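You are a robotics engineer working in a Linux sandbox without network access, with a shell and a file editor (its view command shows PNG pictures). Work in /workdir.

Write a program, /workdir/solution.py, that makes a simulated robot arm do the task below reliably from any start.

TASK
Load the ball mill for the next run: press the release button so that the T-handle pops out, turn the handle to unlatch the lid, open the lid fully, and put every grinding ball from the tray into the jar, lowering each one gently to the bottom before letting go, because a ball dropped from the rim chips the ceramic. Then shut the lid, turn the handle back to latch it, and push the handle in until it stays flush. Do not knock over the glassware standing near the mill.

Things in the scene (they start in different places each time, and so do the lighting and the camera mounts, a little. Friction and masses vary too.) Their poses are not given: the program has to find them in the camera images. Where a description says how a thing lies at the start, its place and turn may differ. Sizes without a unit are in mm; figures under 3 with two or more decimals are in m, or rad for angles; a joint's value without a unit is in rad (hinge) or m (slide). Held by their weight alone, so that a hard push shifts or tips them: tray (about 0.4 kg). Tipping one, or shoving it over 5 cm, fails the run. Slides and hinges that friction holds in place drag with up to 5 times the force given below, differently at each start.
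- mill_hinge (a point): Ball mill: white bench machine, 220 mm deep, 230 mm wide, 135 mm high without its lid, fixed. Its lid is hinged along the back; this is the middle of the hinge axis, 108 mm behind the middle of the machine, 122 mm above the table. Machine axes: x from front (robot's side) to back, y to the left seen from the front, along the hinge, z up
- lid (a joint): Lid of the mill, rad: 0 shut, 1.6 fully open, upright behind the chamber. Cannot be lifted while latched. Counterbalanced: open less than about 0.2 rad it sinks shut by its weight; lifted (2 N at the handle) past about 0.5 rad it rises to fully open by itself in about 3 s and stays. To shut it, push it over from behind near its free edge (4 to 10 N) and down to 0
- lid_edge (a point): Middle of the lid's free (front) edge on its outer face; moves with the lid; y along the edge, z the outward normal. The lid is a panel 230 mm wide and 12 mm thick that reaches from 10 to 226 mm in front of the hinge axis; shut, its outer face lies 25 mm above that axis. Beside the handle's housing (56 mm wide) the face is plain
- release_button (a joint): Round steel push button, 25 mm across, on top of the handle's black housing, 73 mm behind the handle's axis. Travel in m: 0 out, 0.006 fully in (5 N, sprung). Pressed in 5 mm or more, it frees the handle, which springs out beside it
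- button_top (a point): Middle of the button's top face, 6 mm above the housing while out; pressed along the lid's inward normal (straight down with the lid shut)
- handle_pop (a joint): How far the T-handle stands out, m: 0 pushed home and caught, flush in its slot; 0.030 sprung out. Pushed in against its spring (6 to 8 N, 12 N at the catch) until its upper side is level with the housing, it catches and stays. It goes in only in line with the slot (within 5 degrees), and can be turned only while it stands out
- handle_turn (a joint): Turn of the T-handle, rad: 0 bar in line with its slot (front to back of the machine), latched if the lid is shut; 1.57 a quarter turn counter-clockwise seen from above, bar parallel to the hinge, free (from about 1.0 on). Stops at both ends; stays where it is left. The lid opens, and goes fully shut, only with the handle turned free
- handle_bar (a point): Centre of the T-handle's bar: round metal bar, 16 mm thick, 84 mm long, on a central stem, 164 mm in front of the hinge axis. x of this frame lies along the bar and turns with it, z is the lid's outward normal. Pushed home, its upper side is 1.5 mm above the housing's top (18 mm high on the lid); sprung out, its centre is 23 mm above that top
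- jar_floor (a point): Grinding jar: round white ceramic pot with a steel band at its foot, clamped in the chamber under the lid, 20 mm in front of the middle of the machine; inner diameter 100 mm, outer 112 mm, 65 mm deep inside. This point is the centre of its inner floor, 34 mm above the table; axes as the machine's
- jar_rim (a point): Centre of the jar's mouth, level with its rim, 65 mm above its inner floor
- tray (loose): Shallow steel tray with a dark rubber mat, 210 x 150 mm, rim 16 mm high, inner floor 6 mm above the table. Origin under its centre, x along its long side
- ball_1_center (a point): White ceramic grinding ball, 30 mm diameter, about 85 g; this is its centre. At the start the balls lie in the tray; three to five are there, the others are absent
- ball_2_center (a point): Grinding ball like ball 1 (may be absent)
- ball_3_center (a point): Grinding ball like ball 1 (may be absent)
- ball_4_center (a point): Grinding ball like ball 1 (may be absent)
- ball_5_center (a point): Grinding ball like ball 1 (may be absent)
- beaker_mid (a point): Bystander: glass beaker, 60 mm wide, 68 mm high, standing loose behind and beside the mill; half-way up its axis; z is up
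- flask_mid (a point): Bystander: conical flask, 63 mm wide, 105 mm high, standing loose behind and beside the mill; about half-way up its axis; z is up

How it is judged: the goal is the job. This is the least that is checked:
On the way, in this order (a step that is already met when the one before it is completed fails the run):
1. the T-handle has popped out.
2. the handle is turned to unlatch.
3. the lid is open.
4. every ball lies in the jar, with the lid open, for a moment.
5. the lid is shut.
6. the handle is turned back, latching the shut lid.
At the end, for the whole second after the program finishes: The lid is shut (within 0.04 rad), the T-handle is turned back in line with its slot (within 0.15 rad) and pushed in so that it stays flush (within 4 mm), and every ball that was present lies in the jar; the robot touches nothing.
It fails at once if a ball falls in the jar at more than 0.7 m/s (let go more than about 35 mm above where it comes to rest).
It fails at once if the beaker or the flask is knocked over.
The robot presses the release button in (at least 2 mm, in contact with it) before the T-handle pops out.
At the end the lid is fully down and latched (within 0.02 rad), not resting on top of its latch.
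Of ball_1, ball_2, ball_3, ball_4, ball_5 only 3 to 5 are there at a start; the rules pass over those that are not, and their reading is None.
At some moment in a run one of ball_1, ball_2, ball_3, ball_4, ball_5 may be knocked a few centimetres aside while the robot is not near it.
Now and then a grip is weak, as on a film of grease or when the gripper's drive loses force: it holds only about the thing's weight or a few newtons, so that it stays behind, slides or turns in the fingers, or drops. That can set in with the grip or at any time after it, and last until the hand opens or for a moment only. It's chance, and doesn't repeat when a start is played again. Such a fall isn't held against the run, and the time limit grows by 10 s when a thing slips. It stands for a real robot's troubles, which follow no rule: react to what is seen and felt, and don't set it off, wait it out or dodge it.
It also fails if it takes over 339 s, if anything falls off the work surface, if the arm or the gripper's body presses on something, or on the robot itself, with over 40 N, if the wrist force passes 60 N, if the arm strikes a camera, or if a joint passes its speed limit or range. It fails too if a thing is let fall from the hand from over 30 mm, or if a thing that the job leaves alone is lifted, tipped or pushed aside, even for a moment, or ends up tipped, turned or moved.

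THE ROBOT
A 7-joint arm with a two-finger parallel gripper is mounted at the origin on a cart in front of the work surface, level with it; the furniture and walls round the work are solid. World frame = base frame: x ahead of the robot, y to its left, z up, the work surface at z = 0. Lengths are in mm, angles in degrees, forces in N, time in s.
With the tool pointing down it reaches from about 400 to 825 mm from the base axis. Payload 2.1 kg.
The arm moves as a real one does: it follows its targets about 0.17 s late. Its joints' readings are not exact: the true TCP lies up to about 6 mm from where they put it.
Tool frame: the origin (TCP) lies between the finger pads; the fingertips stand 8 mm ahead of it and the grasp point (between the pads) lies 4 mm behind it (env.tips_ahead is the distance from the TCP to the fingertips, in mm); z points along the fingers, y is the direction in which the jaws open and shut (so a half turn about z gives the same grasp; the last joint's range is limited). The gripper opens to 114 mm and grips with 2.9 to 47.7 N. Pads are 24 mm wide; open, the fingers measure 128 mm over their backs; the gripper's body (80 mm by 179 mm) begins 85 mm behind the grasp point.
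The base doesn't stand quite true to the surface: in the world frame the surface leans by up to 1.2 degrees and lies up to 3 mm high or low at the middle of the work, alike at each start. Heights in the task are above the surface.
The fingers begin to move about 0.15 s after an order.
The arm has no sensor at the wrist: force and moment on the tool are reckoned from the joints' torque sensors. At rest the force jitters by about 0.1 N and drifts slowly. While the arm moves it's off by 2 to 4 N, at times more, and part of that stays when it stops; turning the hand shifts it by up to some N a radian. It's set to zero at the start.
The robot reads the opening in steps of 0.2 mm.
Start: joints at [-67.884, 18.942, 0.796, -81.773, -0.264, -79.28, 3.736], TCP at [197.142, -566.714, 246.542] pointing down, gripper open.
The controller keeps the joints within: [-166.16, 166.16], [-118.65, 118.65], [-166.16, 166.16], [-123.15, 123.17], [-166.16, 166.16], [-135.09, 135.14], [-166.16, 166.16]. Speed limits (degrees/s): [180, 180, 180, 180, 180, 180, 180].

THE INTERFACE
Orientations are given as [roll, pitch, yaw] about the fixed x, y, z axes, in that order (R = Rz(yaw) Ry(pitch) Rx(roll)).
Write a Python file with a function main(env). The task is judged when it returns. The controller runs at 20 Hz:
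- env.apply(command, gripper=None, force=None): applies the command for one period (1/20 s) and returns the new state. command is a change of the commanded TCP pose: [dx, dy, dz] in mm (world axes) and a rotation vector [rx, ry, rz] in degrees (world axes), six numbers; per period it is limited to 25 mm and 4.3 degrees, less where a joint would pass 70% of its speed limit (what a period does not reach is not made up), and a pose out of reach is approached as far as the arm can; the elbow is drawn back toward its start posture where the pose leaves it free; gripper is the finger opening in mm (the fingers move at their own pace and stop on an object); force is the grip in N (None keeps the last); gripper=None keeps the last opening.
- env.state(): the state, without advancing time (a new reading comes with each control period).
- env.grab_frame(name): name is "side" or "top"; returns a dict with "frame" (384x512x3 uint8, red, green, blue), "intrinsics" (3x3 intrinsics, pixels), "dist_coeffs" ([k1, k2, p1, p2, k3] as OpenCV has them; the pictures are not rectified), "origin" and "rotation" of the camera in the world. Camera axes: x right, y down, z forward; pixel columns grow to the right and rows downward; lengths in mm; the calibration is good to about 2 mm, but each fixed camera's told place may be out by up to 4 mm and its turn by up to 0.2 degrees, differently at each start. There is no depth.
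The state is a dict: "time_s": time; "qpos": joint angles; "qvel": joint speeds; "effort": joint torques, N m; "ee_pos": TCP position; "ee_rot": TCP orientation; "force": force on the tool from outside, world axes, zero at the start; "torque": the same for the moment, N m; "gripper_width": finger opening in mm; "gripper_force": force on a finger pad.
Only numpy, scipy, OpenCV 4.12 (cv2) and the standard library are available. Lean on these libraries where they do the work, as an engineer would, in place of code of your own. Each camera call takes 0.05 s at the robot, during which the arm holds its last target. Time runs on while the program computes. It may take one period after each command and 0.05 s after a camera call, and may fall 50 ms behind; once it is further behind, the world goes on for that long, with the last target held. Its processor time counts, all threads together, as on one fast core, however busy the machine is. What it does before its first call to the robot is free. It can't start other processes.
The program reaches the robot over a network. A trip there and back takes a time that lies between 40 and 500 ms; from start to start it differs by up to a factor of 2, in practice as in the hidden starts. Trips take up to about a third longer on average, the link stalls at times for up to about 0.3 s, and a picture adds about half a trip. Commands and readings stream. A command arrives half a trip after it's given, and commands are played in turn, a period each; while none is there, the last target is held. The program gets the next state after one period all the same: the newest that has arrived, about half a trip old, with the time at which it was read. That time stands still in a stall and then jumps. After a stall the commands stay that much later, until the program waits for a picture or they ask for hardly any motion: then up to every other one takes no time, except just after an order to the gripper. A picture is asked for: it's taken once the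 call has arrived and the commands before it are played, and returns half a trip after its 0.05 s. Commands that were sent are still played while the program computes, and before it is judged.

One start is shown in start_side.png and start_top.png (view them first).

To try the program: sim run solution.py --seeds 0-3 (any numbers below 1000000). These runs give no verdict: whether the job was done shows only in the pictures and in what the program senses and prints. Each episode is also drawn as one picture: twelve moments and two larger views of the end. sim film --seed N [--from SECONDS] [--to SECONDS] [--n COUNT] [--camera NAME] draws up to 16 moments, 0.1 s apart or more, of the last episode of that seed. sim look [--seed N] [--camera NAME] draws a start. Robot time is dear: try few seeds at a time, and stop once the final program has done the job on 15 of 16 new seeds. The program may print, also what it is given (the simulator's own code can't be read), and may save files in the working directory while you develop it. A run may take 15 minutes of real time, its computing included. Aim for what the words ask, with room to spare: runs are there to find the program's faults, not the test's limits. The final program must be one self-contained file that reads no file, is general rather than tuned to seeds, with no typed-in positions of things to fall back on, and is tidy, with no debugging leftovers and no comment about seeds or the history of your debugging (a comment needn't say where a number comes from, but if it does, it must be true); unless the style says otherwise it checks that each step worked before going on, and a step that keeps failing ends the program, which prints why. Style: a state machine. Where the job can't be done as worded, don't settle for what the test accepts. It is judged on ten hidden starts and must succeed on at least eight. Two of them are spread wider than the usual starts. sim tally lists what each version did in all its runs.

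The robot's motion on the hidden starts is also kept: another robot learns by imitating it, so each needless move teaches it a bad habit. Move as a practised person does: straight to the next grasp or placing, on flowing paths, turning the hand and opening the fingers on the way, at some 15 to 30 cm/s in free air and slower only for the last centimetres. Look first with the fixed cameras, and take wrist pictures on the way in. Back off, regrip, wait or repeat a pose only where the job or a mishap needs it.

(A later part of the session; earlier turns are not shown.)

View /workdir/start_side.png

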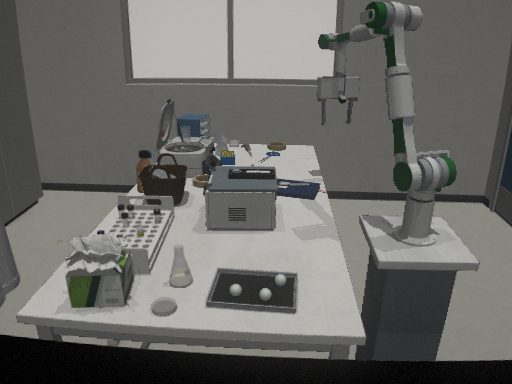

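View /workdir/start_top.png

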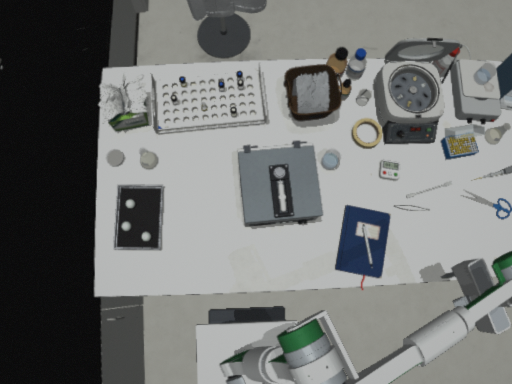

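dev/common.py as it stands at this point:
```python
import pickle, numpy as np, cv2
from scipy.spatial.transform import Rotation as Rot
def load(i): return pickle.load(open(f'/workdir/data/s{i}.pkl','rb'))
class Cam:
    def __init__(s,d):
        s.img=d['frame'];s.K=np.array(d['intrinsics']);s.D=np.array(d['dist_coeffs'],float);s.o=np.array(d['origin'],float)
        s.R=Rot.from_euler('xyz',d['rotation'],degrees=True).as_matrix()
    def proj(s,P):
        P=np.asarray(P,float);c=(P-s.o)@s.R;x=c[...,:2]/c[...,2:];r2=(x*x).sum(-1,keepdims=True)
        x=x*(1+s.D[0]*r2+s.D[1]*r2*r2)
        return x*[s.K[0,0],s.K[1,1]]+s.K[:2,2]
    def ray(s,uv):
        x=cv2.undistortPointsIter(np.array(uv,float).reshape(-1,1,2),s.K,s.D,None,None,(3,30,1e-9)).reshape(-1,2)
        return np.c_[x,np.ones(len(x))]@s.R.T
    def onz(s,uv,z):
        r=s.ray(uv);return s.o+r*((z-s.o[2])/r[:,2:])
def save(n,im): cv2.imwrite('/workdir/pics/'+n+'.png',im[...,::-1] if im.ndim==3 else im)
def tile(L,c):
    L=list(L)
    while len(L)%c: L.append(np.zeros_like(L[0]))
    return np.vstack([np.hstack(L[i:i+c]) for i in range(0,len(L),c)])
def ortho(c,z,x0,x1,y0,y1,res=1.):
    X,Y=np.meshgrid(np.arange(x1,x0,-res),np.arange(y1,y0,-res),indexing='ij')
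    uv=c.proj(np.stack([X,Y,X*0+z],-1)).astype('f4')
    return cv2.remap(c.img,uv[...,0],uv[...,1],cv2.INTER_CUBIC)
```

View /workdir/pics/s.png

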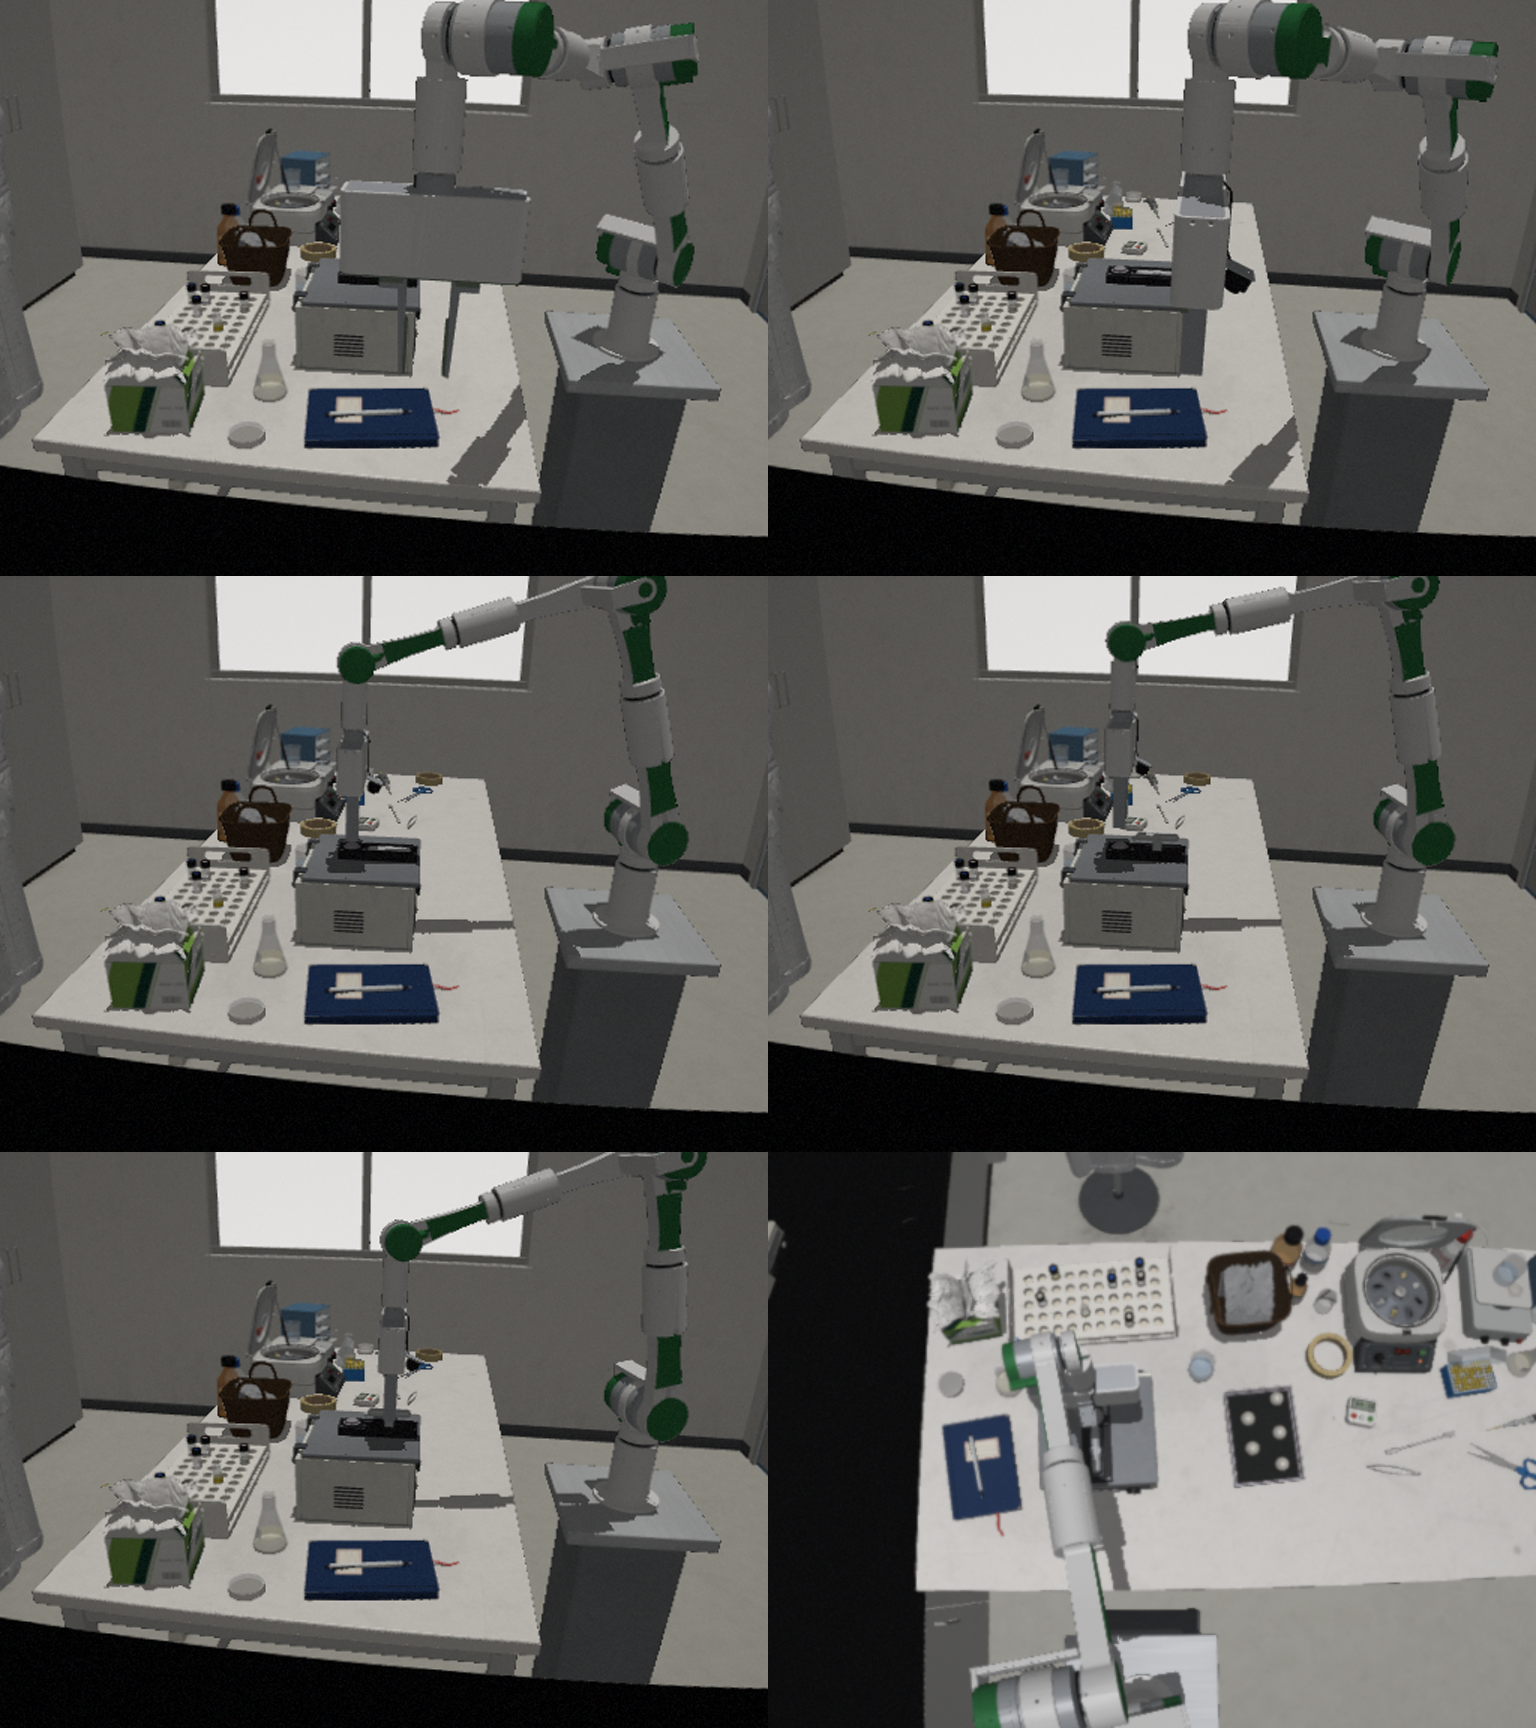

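```bash
cd /workdir/dev; cat > kin.py <<'E'
from common import *
from scipy.optimize import least_squares
L,P=pickle.load(open('../data/ex1.pkl','rb'))
np.set_printoptions(precision=2,suppress=True,linewidth=200)
print(load(3)['s2']['ee_pos'],load(3)['s2']['ee_rot'],load(6)['s2']['ee_pos'], L[420]['ee_rot'],L[420]['cr'])
Q=np.radians([l['qpos'] for l in L[::3]]);X=np.array([l['ee_pos'] for l in L[::3]]);E=Rot.from_euler('xyz',[l['ee_rot'] for l in L[::3]],degrees=True)
import itertools
def rots(Q,sg):
    R=Rot.identity(len(Q));out=[]
    for i,a in enumerate('zyzyzyz'):
        R=R*Rot.from_euler(a,sg[i]*Q[:,i]);out.append(R)
    return out
best=[]
for sg in itertools.product([1,-1],repeat=7):
    d=rots(Q,sg)[-1].inv()*E; best.append(((d*d.mean().inv()).magnitude().mean(),sg,d.mean().as_euler('xyz',degrees=True)))
best.sort(key=lambda b:b[0]);print(best[:3]);sg=best[0][1]
R=[r.as_matrix() for r in rots(Q,sg)]
A=np.concatenate([np.tile(np.eye(3),(len(Q),1,1))[:,:,2:],R[0][:,:,:2],R[1][:,:,2:],R[2][:,:,:2],R[3][:,:,:1],R[3][:,:,2:],R[4][:,:,:2],R[5][:,:,2:],R[6][:,:,:2]],2)
x=np.linalg.lstsq(A.reshape(-1,A.shape[2]),X.ravel(),rcond=None)[0];print(x,np.abs(A@x-X).max())
ims=[]
for k in (0,1):
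    c=Cam(P[k]['side']);p=P[k]['s']['ee_pos'];print(p)
    x,z=np.meshgrid(np.arange(120,-120,-1/3),np.arange(220,-40,-1/3))
    uv=c.proj(p+np.stack([x,x*0,z],-1)).astype('f4');im=cv2.remap(c.img,uv[...,0],uv[...,1],cv2.INTER_CUBIC)
    im=np.clip(im*1.5,0,255).astype('u1')
    for g in range(0,780,60): im[g,::4]=(255,0,0)
    for g in range(0,720,60): im[::4,g]=(255,0,0)
    im[660,:]=(0,255,0);im[:,360]=(0,255,0)
    ims.append(im)
save('s',np.hstack(ims))
E
python3 kin.py
```

View /workdir/pics/s.png

```text
[ 198.43 -564.6   244.55] [-179.95    0.24  -70.7 ] [ 198.42 -564.6   244.55] [179.95  -0.25   2.88] [-180.    0.    3.]
[(np.float64(6.433778480166891e-16), (1, 1, 1, -1, 1, -1, 1), array([   0.,    0., -180.])), (np.float64(0.07882592970277741), (1, -1, 1, 1, 1, 1, 1), array([ -0.1 ,   2.95, 180.  ])), (np.float64(0.12290608662839526), (1, 1, 1, -1, -1, -1, 1), array([ -4.  ,   0.15, 179.89]))]
[213.64   0.    66.44 475.03  -0.   -67.32   0.   451.52  -0.   -36.06 332.17   0.    -0.  ] 2.1316282072803006e-12
[428.74 617.82 282.04]
[429.04 618.29 280.93]
```

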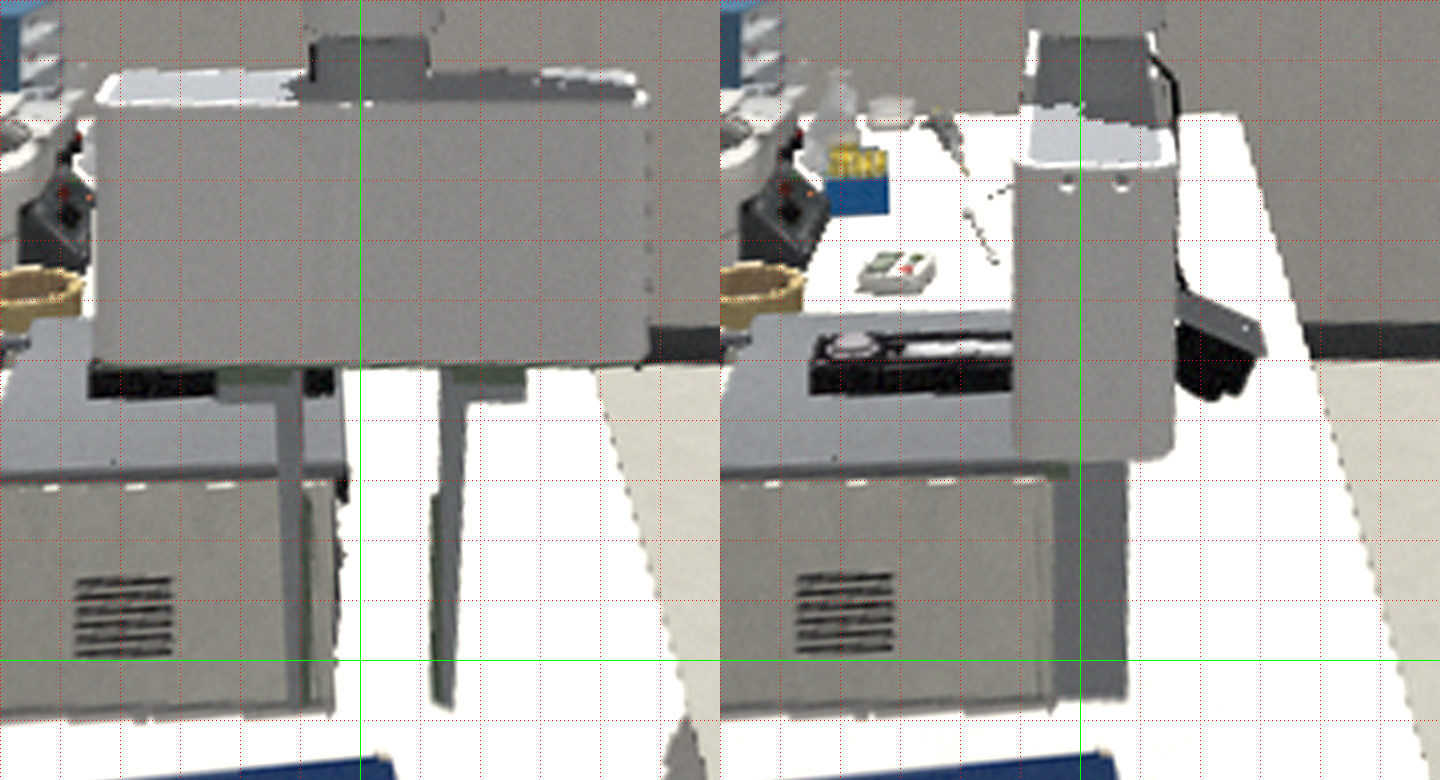

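```bash
cd /workdir/dev; cat > logwrap.py <<'E'

# ---- development logger
import pickle as _pk, time as _tm, traceback as _tb
_main=main
class _Env:
    def __init__(s,e): s.e=e;s.L=[];s.P=[];s.tips_ahead=e.tips_ahead;s.c=np.zeros(3)
    def state(s): return s.e.state()
    def apply(s,c,gripper=None,force=None):
        r=s.e.apply(c,gripper=gripper,force=force);s.c=s.c+np.array(c[:3]);s.L.append(dict(r,cp=s.c+[197.142,-566.714,246.542],g=gripper));return r
    def grab_frame(s,n):
        f=s.e.grab_frame(n);s.P.append(dict(f,name=n,s=s.e.state(),n=len(s.L)));return f
def main(env):
    e=_Env(env)
    try: _main(e)
    except Exception: print(_tb.format_exc())
    fn='/workdir/data/run_%d.pkl'%(_tm.time_ns()//1000%10**11);_pk.dump((e.L,e.P),open(fn,'wb'));print(fn)
E
cat > ex2.py <<'E'
import numpy as np
from scipy.spatial.transform import Rotation as Rot
from scipy.ndimage import convolve1d
def ori(p):
    az=np.arctan2(p[1],p[0])
    return Rot.from_rotvec(np.radians(p[4])*np.array([-np.sin(az),np.cos(az),0]))*Rot.from_euler('xyz',[180,0,p[3]],degrees=True)
class A:
    def __init__(s,env):
        s.e=env;s.s=env.state();s.p=np.array([197.142,-566.714,246.542,-70.83,0])
    def step(s,p,g=None,f=None):
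        s.s=s.e.apply(np.r_[(p-s.p)[:3],(ori(p)*ori(s.p).inv()).as_rotvec(degrees=True)],gripper=g,force=f);s.p=np.array(p,float)
    def go(s,*legs,g=None,f=None):
        P=[s.p];T=[0]
        for p,v in legs:
            d=p-P[-1];T.append(T[-1]+max(np.linalg.norm(d[:3])/v,abs(d[3:]).max()/70,1e-3));P.append(p)
        t=np.arange(-4,T[-1]*20+5)/20;P=np.array(P)
        X=np.stack([np.interp(t,T,P[:,k]) for k in range(5)],1);w=np.hanning(11)[1:-1]
        for p in convolve1d(X,w/w.sum(),axis=0,mode='nearest'): s.step(p,g,f)
    def wait(s,t,g=None,f=None):
        for i in range(int(t*20)): s.step(s.p,g,f)
    def press(s,F,depth,v=12):
        s.wait(.4);f0=s.s['force'][2];z=s.p[2]
        while s.p[2]>z-depth:
            f=s.s['force'][2]-f0
            if f>F: break
            s.step(s.p-[0,0,max(3,v*(1-f/F))/20,0,0])
        s.wait(.2)
        print('press',s.s['time_s'],s.s['ee_pos'].round(1),s.p.round(1),s.s['force'].round(1));return s.s['ee_pos'][2]
    def pic(s): s.e.grab_frame('top');s.e.grab_frame('side')
def main(env):
    a=A(env);H=np.array([672.3,84.1,122]);yaw=3.0
    Rm=Rot.from_euler('z',yaw,degrees=True);W=lambda x,y,z,dy=0,t=0:np.r_[H+Rm.apply([x,y,z]),yaw+dy,t]
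    a.pic()
    for x,y in ((400,-430),(590,-340),(380,-100),(370,120),(380,400)):
        a.go((a.p+[0,0,60,0,0],200),(np.array([x,y,90,0,0.]),250),(np.array([x,y,24,0,0.]),150),g=0);a.press(6,30,8)
    a.go((a.p+[0,0,220,0,0],250),(W(-91,0,110),250),(W(-91,0,66),120))
    H[2]=a.press(11,25)-8-43
    a.go((W(-91,0,100),150),(W(-190,0,100),150),g=40);a.go((W(-190,0,62),100));a.wait(1,g=0,f=25)
    print('grip',a.s['time_s'],a.s['ee_pos'],a.s['ee_rot'],a.p,a.s['gripper_width'])
    a.go(*[(W(-164-26*np.cos(t),-26*np.sin(t),62,np.degrees(t)),100) for t in np.linspace(0,np.pi/2,15)[1:]]);a.wait(.7)
    print('turned',a.s['time_s'],a.s['ee_pos'],a.s['ee_rot'],a.p,a.s['gripper_width'],a.s['force'],a.s['torque']);a.pic()
    a.go(*[(W(-164*np.cos(t)+66*np.sin(t),-26,164*np.sin(t)+66*np.cos(t)-4,90,np.degrees(t)*.4),90) for t in np.linspace(0,.72,15)[1:]]);a.wait(.3)
    print('lifted',a.s['time_s'],a.s['ee_pos'],a.s['ee_rot'],a.p,a.s['gripper_width'],a.s['force'],a.s['torque']);a.pic()
    a.wait(.3,g=26)
    a.go((a.p+[12,-30,45,0,0],200),(W(-100,-250,200,45),250));a.pic();a.wait(.3);a.pic();a.wait(.3);a.pic();a.wait(1);a.pic()
    a.go((W(-128,0,100),250),(W(-128,0,0),150),(W(-128,0,-25),60),g=30);a.wait(.5);a.pic()
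    a.press(5,50,10);a.pic()
    a.go((W(-128,0,100),150))
E
cat ex2.py logwrap.py > r.py; cd ..; sim run dev/r.py --seeds 3
```

```text
seed 3: ran (57.7 s)
  peaks (forces smoothed over 0.04 s; joint_speed as a share of its limit): {'wrist_N': 27.26, 'joint_speed': 0.52}
  printed:
    press 6.2667 [ 400. -430.    7.] [ 400.  -430.     3.8    0.     0. ] [-3.4  3.6 11.5]
    press 9.5583 [ 590. -340.   23.] [ 590.  -340.    19.4    0.     0. ] [-2.5  0.8  9.1]
    press 14.8583 [ 380.  -100.     8.9] [ 380. -100.    6.    0.    0.] [-6.1  2.6 22.5]
    press 19.5667 [369.9 120.   10.4] [370.  120.    7.2   0.    0. ] [-3.9  0.  21.2]
    press 24.4167 [380.  400.   12.6] [380.  400.    9.1   0.    0. ] [-4.1 -0.4 11.4]
    press 30.05 [581.3  79.4 174.9] [581.4  79.3 170.9   3.    0. ] [-4.2  0.6 15.8]
    grip 33.4167 [482.70672497  72.90913647 186.01113422] [-1.79958517e+02 -9.12735883e-03  2.65700713e+00] [482.5603884   74.15616831 185.89764381   3.           0.        ] 15.708
    turned 35.8583 [508.69394091  49.2224237  185.38797401] [-1.79827082e+02 -1.85479866e-03  9.29714408e+01] [509.88549116  49.55253527 185.89764381  93.           0.        ] 15.708 [-6.33140035 -3.28152061  4.03193189] [-0.01498807  0.70273388 -0.18808599]
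    lifted 38.6333 [593.74785286  51.5749846  278.5993369 ] [-163.70207164    0.95660008   93.09956509] [593.9933149   53.96043953 277.65590814  93.          16.5011845 ] 15.708 [-6.09122319 -3.80570535  6.1081657 ] [-0.51446456  1.26688053 -0.05572398]
    press 54.0167 [544.5  77.5  49.9] [544.5  77.4  48.5   3.    0. ] [-2.9 -0.7 -0.1]
    /workdir/data/run_17589593514.pkl
seed 3 drawn, picture: /workdir/pics/film_14_3.png
1 run
```

```bash
cd /workdir/dev; python3 -c "
from common import *
L,P=pickle.load(open('../data/run_17589593514.pkl','rb'))
np.set_printoptions(precision=1,suppress=True,linewidth=200)
print([(p['name'],round(p['s']['time_s'],1)) for p in P])
T=[p for p in P if p['name']=='top'];S=[p for p in P if p['name']=='side']
z=lambda im:cv2.resize(im,None,fx=2.5,fy=2.5,interpolation=cv2.INTER_CUBIC)
save('s',tile([z(p['frame'][70:270,160:310]) for p in S[1:]],4))
save('t',tile([z(p['frame'][80:280,150:300]) for p in T[1:]],4))
save('g',np.hstack([ortho(Cam(T[6]),70,380,780,-100,260,.5),cv2.resize(S[6]['frame'][70:270,160:310],None,fx=4,fy=4,interpolation=cv2.INTER_CUBIC)]))
for i,l in enumerate(L):
  t=l['time_s']
  if i%3==0 and (33<t<40.5 or t>51 or 13.3<t<15.5): print(i,round(t,2),l['cp'],l['ee_pos'],l['force'],l['torque'].round(2),round(l['gripper_width'],1),round(l['gripper_force'],1),l['g'])
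"
```

View /workdir/pics/s.png

View /workdir/pics/t.png

View /workdir/pics/g.png

```text
[('top', 0.2), ('side', 0.5), ('top', 36.2), ('side', 36.4), ('top', 38.9), ('side', 39.2), ('top', 41.4), ('side', 41.6), ('top', 42.2), ('side', 42.5), ('top', 43.0), ('side', 43.3), ('top', 44.6), ('side', 44.9), ('top', 48.3), ('side', 48.6), ('top', 54.3), ('side', 54.6)]
258 13.42 [ 380.  -100.    15.8] [ 380.  -100.    18.7] [-2.4 -0.  -1.5] [ 0.   0.2 -0. ] 0.4 0.0 None
261 13.56 [ 380.  -100.    14.5] [ 380.  -100.    17.4] [-2.2  0.6 -1.2] [0.1 0.2 0. ] 0.4 0.0 None
264 13.71 [ 380.  -100.    13.2] [ 380.  -100.    16.1] [-1.8  0.2 -1. ] [0.  0.1 0. ] 0.4 0.0 None
267 13.86 [ 380. -100.   12.] [ 380.  -100.    14.8] [-2.1 -0.  -0.7] [ 0.   0.2 -0. ] 0.4 0.0 None
270 14.01 [ 380.  -100.    10.8] [ 380.  -100.    13.5] [-2.   0.4 -0.3] [0.  0.1 0. ] 0.4 0.0 None
273 14.17 [ 380.  -100.     9.7] [ 380.  -100.    12.2] [-2.6  1.  -0.6] [0.1 0.2 0. ] 0.4 0.0 None
276 14.32 [ 380.  -100.     8.5] [ 380. -100.   11.] [-2.5  0.3 -0.7] [ 0.1  0.2 -0. ] 0.4 0.0 None
279 14.46 [ 380.  -100.     7.3] [ 380.  -100.     9.9] [-2.2 -0.2 -0.8] [ 0.   0.2 -0. ] 0.4 0.0 None
282 14.6 [ 380.  -100.     6.1] [ 380.  -100.     9.1] [-3.6  0.8  5.4] [ 0.2  0.3 -0. ] 0.4 3.1 None
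285 14.77 [ 380. -100.    6.] [ 380.  -100.     8.9] [-5.4  2.2 17.8] [ 0.5  0.7 -0. ] 0.4 9.4 None
288 14.92 [ 380. -100.    6.] [ 380.  -100.     8.8] [-6.9  2.9 24.3] [ 0.7  1.1 -0. ] 0.4 12.6 0
291 15.06 [ 380.  -100.     9.2] [ 380.  -100.     8.8] [-7.5  3.2 25.9] [ 0.7  1.2 -0. ] 0.4 13.3 0
294 15.21 [ 380.  -100.    27.1] [ 380.  -100.     8.8] [-7.5  3.2 25.3] [ 0.7  1.2 -0. ] 0.4 13.1 0
297 15.36 [379.8 -95.9  53.2] [ 380.  -100.     9.3] [-3.   0.3 -1.6] [ 0.1  0.2 -0. ] 0.4 0.0 0
651 33.06 [482.6  74.2 185.9] [482.7  73.  186. ] [-1.7  0.4  1.1] [-0.1  0.1 -0.1] 15.7 24.9 0
654 33.22 [482.6  74.2 185.9] [482.7  73.  186. ] [-2.4  0.6  0.4] [-0.1  0.1 -0.2] 15.7 24.9 0
657 33.37 [482.6  74.2 185.9] [482.7  72.9 186. ] [-2.2  1.   0.9] [ 0.1  0.2 -0.2] 15.7 25.0 0
660 33.52 [482.6  74.1 185.9] [482.7  72.9 186. ] [-2.5  0.7  0.6] [ 0.   0.2 -0.2] 15.7 25.0 None
663 33.66 [482.7  73.  185.9] [482.7  72.9 186. ] [-2.7  0.8  0.9] [ 0.   0.2 -0.3] 15.7 25.0 None
666 33.81 [483.4  69.5 185.9] [482.7  72.9 186. ] [-2.4  0.3  1.1] [-0.1  0.2 -0.3] 15.7 25.0 None
669 33.96 [484.9  65.  185.9] [482.7  71.8 185.9] [-2.7 -0.4  2.2] [-0.1  0.3 -0.3] 15.7 25.0 None
672 34.12 [487.2  60.9 185.9] [483.2  68.7 185.8] [-3.9 -0.9  4.8] [-0.1  0.5 -0.3] 15.7 25.0 None
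675 34.26 [490.3  57.3 185.9] [484.4  65.  185.6] [-4.8 -0.2  3.6] [-0.1  0.6 -0.3] 15.7 25.0 None
678 34.4 [493.9  54.2 185.9] [486.1  61.2 185.5] [-4.4 -0.3  4. ] [-0.   0.2 -0.3] 15.7 25.0 None
681 34.57 [498.   51.9 185.9] [489.1  57.2 185.4] [-3.8 -1.   2.4] [-0.1  0.2 -0.3] 15.7 25.0 None
684 34.71 [502.5  50.4 185.9] [492.3  54.3 185.4] [-4.1 -1.3  3.8] [-0.1  0.2 -0.3] 15.7 25.0 None
687 34.85 [506.9  49.7 185.9] [496.   52.  185.4] [-4.8 -2.   2.7] [-0.1  0.3 -0.2] 15.7 25.0 None
690 35.01 [509.5  49.6 185.9] [500.4  50.2 185.4] [-5.6 -2.4  3.3] [-0.1  0.3 -0.2] 15.7 25.0 None
693 35.15 [509.9  49.6 185.9] [504.3  49.4 185.4] [-4.6 -2.2  4.1] [-0.   0.2 -0.2] 15.7 25.0 None
696 35.32 [509.9  49.6 185.9] [507.4  49.2 185.3] [-5.2 -3.3  4.4] [-0.1  0.3 -0.1] 15.7 25.0 None
699 35.45 [509.9  49.6 185.9] [508.3  49.2 185.3] [-5.  -3.1  4.3] [-0.   0.3 -0.1] 15.7 25.0 None
702 35.6 [509.9  49.6 185.9] [508.6  49.2 185.4] [-5.6 -3.2  4. ] [-0.1  0.4 -0.1] 15.7 25.0 None
705 35.77 [509.9  49.6 185.9] [508.7  49.2 185.4] [-6.3 -3.2  4.4] [-0.   0.6 -0.2] 15.7 25.0 None
708 36.49 [509.9  49.6 185.9] [508.8  49.2 185.5] [-8.6 -3.2  3.9] [-0.1  1.1 -0.2] 15.7 25.0 None
711 36.62 [510.5  49.6 187.2] [508.8  49.2 185.5] [-8.7 -3.1  3.8] [-0.1  1.1 -0.2] 15.7 25.0 None
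714 36.78 [513.8  49.8 194.5] [508.8  49.2 185.6] [-9.1 -3.4  3.8] [-0.1  1.2 -0.1] 15.7 25.0 None
717 36.93 [519.8  50.1 206.1] [509.1  49.3 186.6] [-9.1 -3.6  1.5] [-0.1  1.2 -0.2] 15.7 25.0 None
720 37.08 [526.8  50.4 217.6] [511.3  49.3 192.2] [-7.8 -2.4 -0.7] [-0.2  1.2 -0.2] 15.7 25.0 None
723 37.24 [534.7  50.9 228.5] [515.9  49.3 202.1] [-9.4 -3.4 -1.5] [-0.4  1.6 -0.1] 15.7 25.0 None
726 37.39 [543.3  51.3 238.8] [522.   49.4 213.2] [-9.1 -3.6 -1.7] [-0.5  1.8 -0.2] 15.7 25.0 None
729 37.52 [552.8  51.8 248.4] [528.6  49.6 223.2] [-9.3 -2.6 -0.6] [-0.4  1.9 -0.2] 15.7 25.0 None
732 37.68 [562.9  52.3 257.3] [537.3  49.8 234.8] [-11.8  -4.4   0.2] [-0.6  2.2 -0.1] 15.7 25.0 None
735 37.83 [573.7  52.9 265.3] [546.5  50.1 245. ] [-11.4  -4.1   2.1] [-0.6  2.2 -0.1] 15.7 25.0 None
738 37.98 [584.8  53.5 272.4] [556.2  50.4 254.1] [-12.3  -3.    2.7] [-0.6  2.3 -0.1] 15.7 25.0 None
741 38.13 [592.3  53.9 276.7] [568.1  50.8 263.7] [-10.   -4.4   4.3] [-0.7  2.1 -0.1] 15.7 25.0 None
744 38.28 [594.   54.  277.6] [579.9  51.1 271.3] [-9.7 -5.2  5.5] [-0.7  2.  -0. ] 15.7 25.0 None
747 38.43 [594.   54.  277.7] [589.1  51.4 276.3] [-7.8 -4.4  6. ] [-0.6  1.6 -0. ] 15.7 25.0 None
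750 38.58 [594.   54.  277.7] [593.2  51.6 278.3] [-6.3 -4.   5.5] [-0.6  1.3 -0. ] 15.7 25.0 None
753 39.3 [594.   54.  277.7] [594.5  51.6 279. ] [-5.2 -3.5  5.5] [-0.5  1.2 -0.1] 15.7 25.0 26
756 39.43 [594.   54.  277.7] [594.5  51.6 279. ] [-5.5 -3.6  5.6] [-0.5  1.2 -0.1] 15.7 25.0 26
759 39.6 [594.   53.9 277.8] [599.5  54.9 276.6] [-0.2 -4.7  1.5] [-0.2 -0.3  0.2] 23.7 0.9 None
762 39.74 [595.6  50.  283.6] [597.5  57.1 276.8] [-0.1 -4.3  0.4] [-0.3 -0.5  0.2] 25.9 1.0 None
765 39.89 [600.3  37.2 301.7] [595.7  56.5 277.1] [-1.  -2.3  0.4] [-0.  -0.4  0.1] 25.9 1.0 None
768 40.04 [603.5  14.4 318.3] [594.8  53.5 282.4] [-2.8 -2.1 -2.3] [ 0.1 -0.3  0.1] 25.9 1.3 None
771 40.19 [601.4 -19.1 322.8] [601.3  44.7 295.3] [ 1.3  2.  -6.9] [ 0.6 -1.2 -0.1] 26.1 3.1 None
774 40.35 [597.6 -56.3 323.2] [602.3  17.7 311.7] [-2.7 -2.2 -1.6] [-0.2  0.   0.1] 25.9 0.0 None
777 40.48 [593.6 -93.6 323.4] [603.1 -11.  320.4] [-1.9 -2.6 -1. ] [-0.2 -0.   0.1] 25.9 0.0 None
933 51.12 [544.5  77.4  77.8] [544.5  77.4  81.3] [-2.  -0.5  0.1] [-0.   0.1 -0. ] 30.0 0.0 None
936 51.27 [544.5  77.4  76.4] [544.5  77.4  79.5] [-2.1 -0.7 -0.8] [-0.   0.1 -0. ] 30.0 0.0 None
939 51.42 [544.5  77.4  74.7] [544.5  77.4  78.1] [-2.5  0.1 -0.7] [ 0.   0.2 -0. ] 30.0 0.0 None
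942 51.57 [544.5  77.4  73.1] [544.5  77.4  76.6] [-2.2  0.4 -1.4] [0.1 0.2 0. ] 30.0 0.0 None
945 51.73 [544.5  77.4  71.1] [544.5  77.4  74.9] [-3.  -0.7 -1.2] [-0.   0.2 -0. ] 30.0 0.0 None
948 51.87 [544.5  77.4  69.4] [544.5  77.4  73.3] [-2.6  0.2 -1.1] [ 0.   0.2 -0. ] 30.0 0.0 None
951 52.01 [544.5  77.4  67.6] [544.5  77.4  71.5] [-2.5  0.1 -0.7] [ 0.   0.2 -0. ] 30.0 0.0 None
954 52.17 [544.5  77.4  66. ] [544.5  77.4  69.7] [-2.2  0.2 -0.3] [ 0.   0.2 -0. ] 30.0 0.0 None
957 52.3 [544.5  77.4  64.3] [544.5  77.4  68.2] [-2.   0.4 -1. ] [ 0.1  0.2 -0. ] 30.0 0.0 None
960 52.47 [544.5  77.4  62.6] [544.5  77.4  66.4] [-2.6 -0.  -0.5] [ 0.   0.2 -0. ] 30.0 0.0 None
963 52.62 [544.5  77.4  61.1] [544.5  77.4  64.7] [-3.5  0.  -0.5] [ 0.   0.2 -0. ] 30.0 0.0 None
966 52.75 [544.5  77.4  59.6] [544.5  77.4  63.2] [-2.8 -0.8  0.1] [-0.   0.2 -0.1] 30.0 0.0 None
969 52.92 [544.5  77.4  58.1] [544.5  77.4  61.3] [-2.3 -0.6  0. ] [-0.   0.2 -0. ] 30.0 0.0 None
972 53.05 [544.5  77.4  56.7] [544.5  77.4  60.1] [-3.  -0.6 -0.2] [-0.   0.2 -0. ] 30.0 0.0 None
975 53.23 [544.5  77.4  55.1] [544.5  77.4  58.4] [-1.9 -0.7 -0.9] [-0.   0.1 -0. ] 30.0 0.0 None
978 53.36 [544.5  77.4  53.5] [544.5  77.4  57.1] [-2.7  0.3 -0.1] [ 0.   0.2 -0. ] 30.0 0.0 None
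981 53.52 [544.5  77.4  51.9] [544.5  77.4  55.3] [-2.4 -0.5 -1.5] [-0.   0.2 -0. ] 30.0 0.0 None
984 53.67 [544.5  77.4  50.1] [544.5  77.4  53.8] [-2.7 -0.4 -0.5] [-0.   0.2 -0. ] 30.0 0.0 None
987 53.83 [544.5  77.4  48.5] [544.5  77.4  52.1] [-2.8 -0.9 -0.5] [-0.   0.2 -0.1] 30.0 0.0 None
990 53.97 [544.5  77.4  48.5] [544.5  77.5  50.5] [-2.4 -0.3 -0.4] [ 0.   0.2 -0. ] 30.0 0.0 None
993 54.68 [544.5  77.4  48.6] [544.5  77.3  48.5] [-2.3 -0.8  0.8] [-0.1  0.1 -0.1] 30.0 0.0 None
996 54.83 [544.5  77.4  53.9] [544.5  77.3  48.5] [-2.1 -0.8  0.7] [-0.   0.1 -0.1] 30.0 0.0 None
999 54.97 [544.5  77.4  71.1] [544.5  77.3  48.5] [-2.3 -0.8  0.8] [-0.1  0.1 -0.1] 30.0 0.0 None
1002 55.13 [544.5  77.4  93.5] [541.1  76.7  50.6] [-1.2 -0.5 -1.9] [-0.   0.1 -0. ] 30.0 0.0 None
1005 55.27 [544.5  77.4 116. ] [541.1  77.1  65.6] [-2.4 -0.4 -1.6] [-0.   0.2 -0. ] 30.0 0.0 None
1008 55.42 [544.5  77.4 138.5] [544.8  77.6  88.2] [-2.9  0.1 -2. ] [ 0.   0.3 -0. ] 30.0 0.0 None
1011 55.58 [544.5  77.4 161. ] [545.   77.7 111.9] [-1.9 -0.8 -1.7] [-0.1  0.2 -0.1] 30.0 0.0 None
1014 55.73 [544.5  77.4 183.5] [544.9  77.6 134.4] [-2.4 -1.2 -1.1] [-0.1  0.2 -0.1] 30.0 0.0 None
1017 55.86 [544.5  77.4 205.4] [544.9  77.5 153.2] [-2.1  0.2 -2.5] [ 0.1  0.2 -0. ] 30.0 0.0 None
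1020 56.03 [544.5  77.4 220.3] [544.8  77.3 179.4] [-2.6 -0.3 -1.3] [ 0.   0.2 -0. ] 30.0 0.0 None
1023 56.17 [544.5  77.4 223.8] [544.8  77.3 200. ] [-2.3  0.5 -2. ] [ 0.1  0.2 -0. ] 30.0 0.0 None
```

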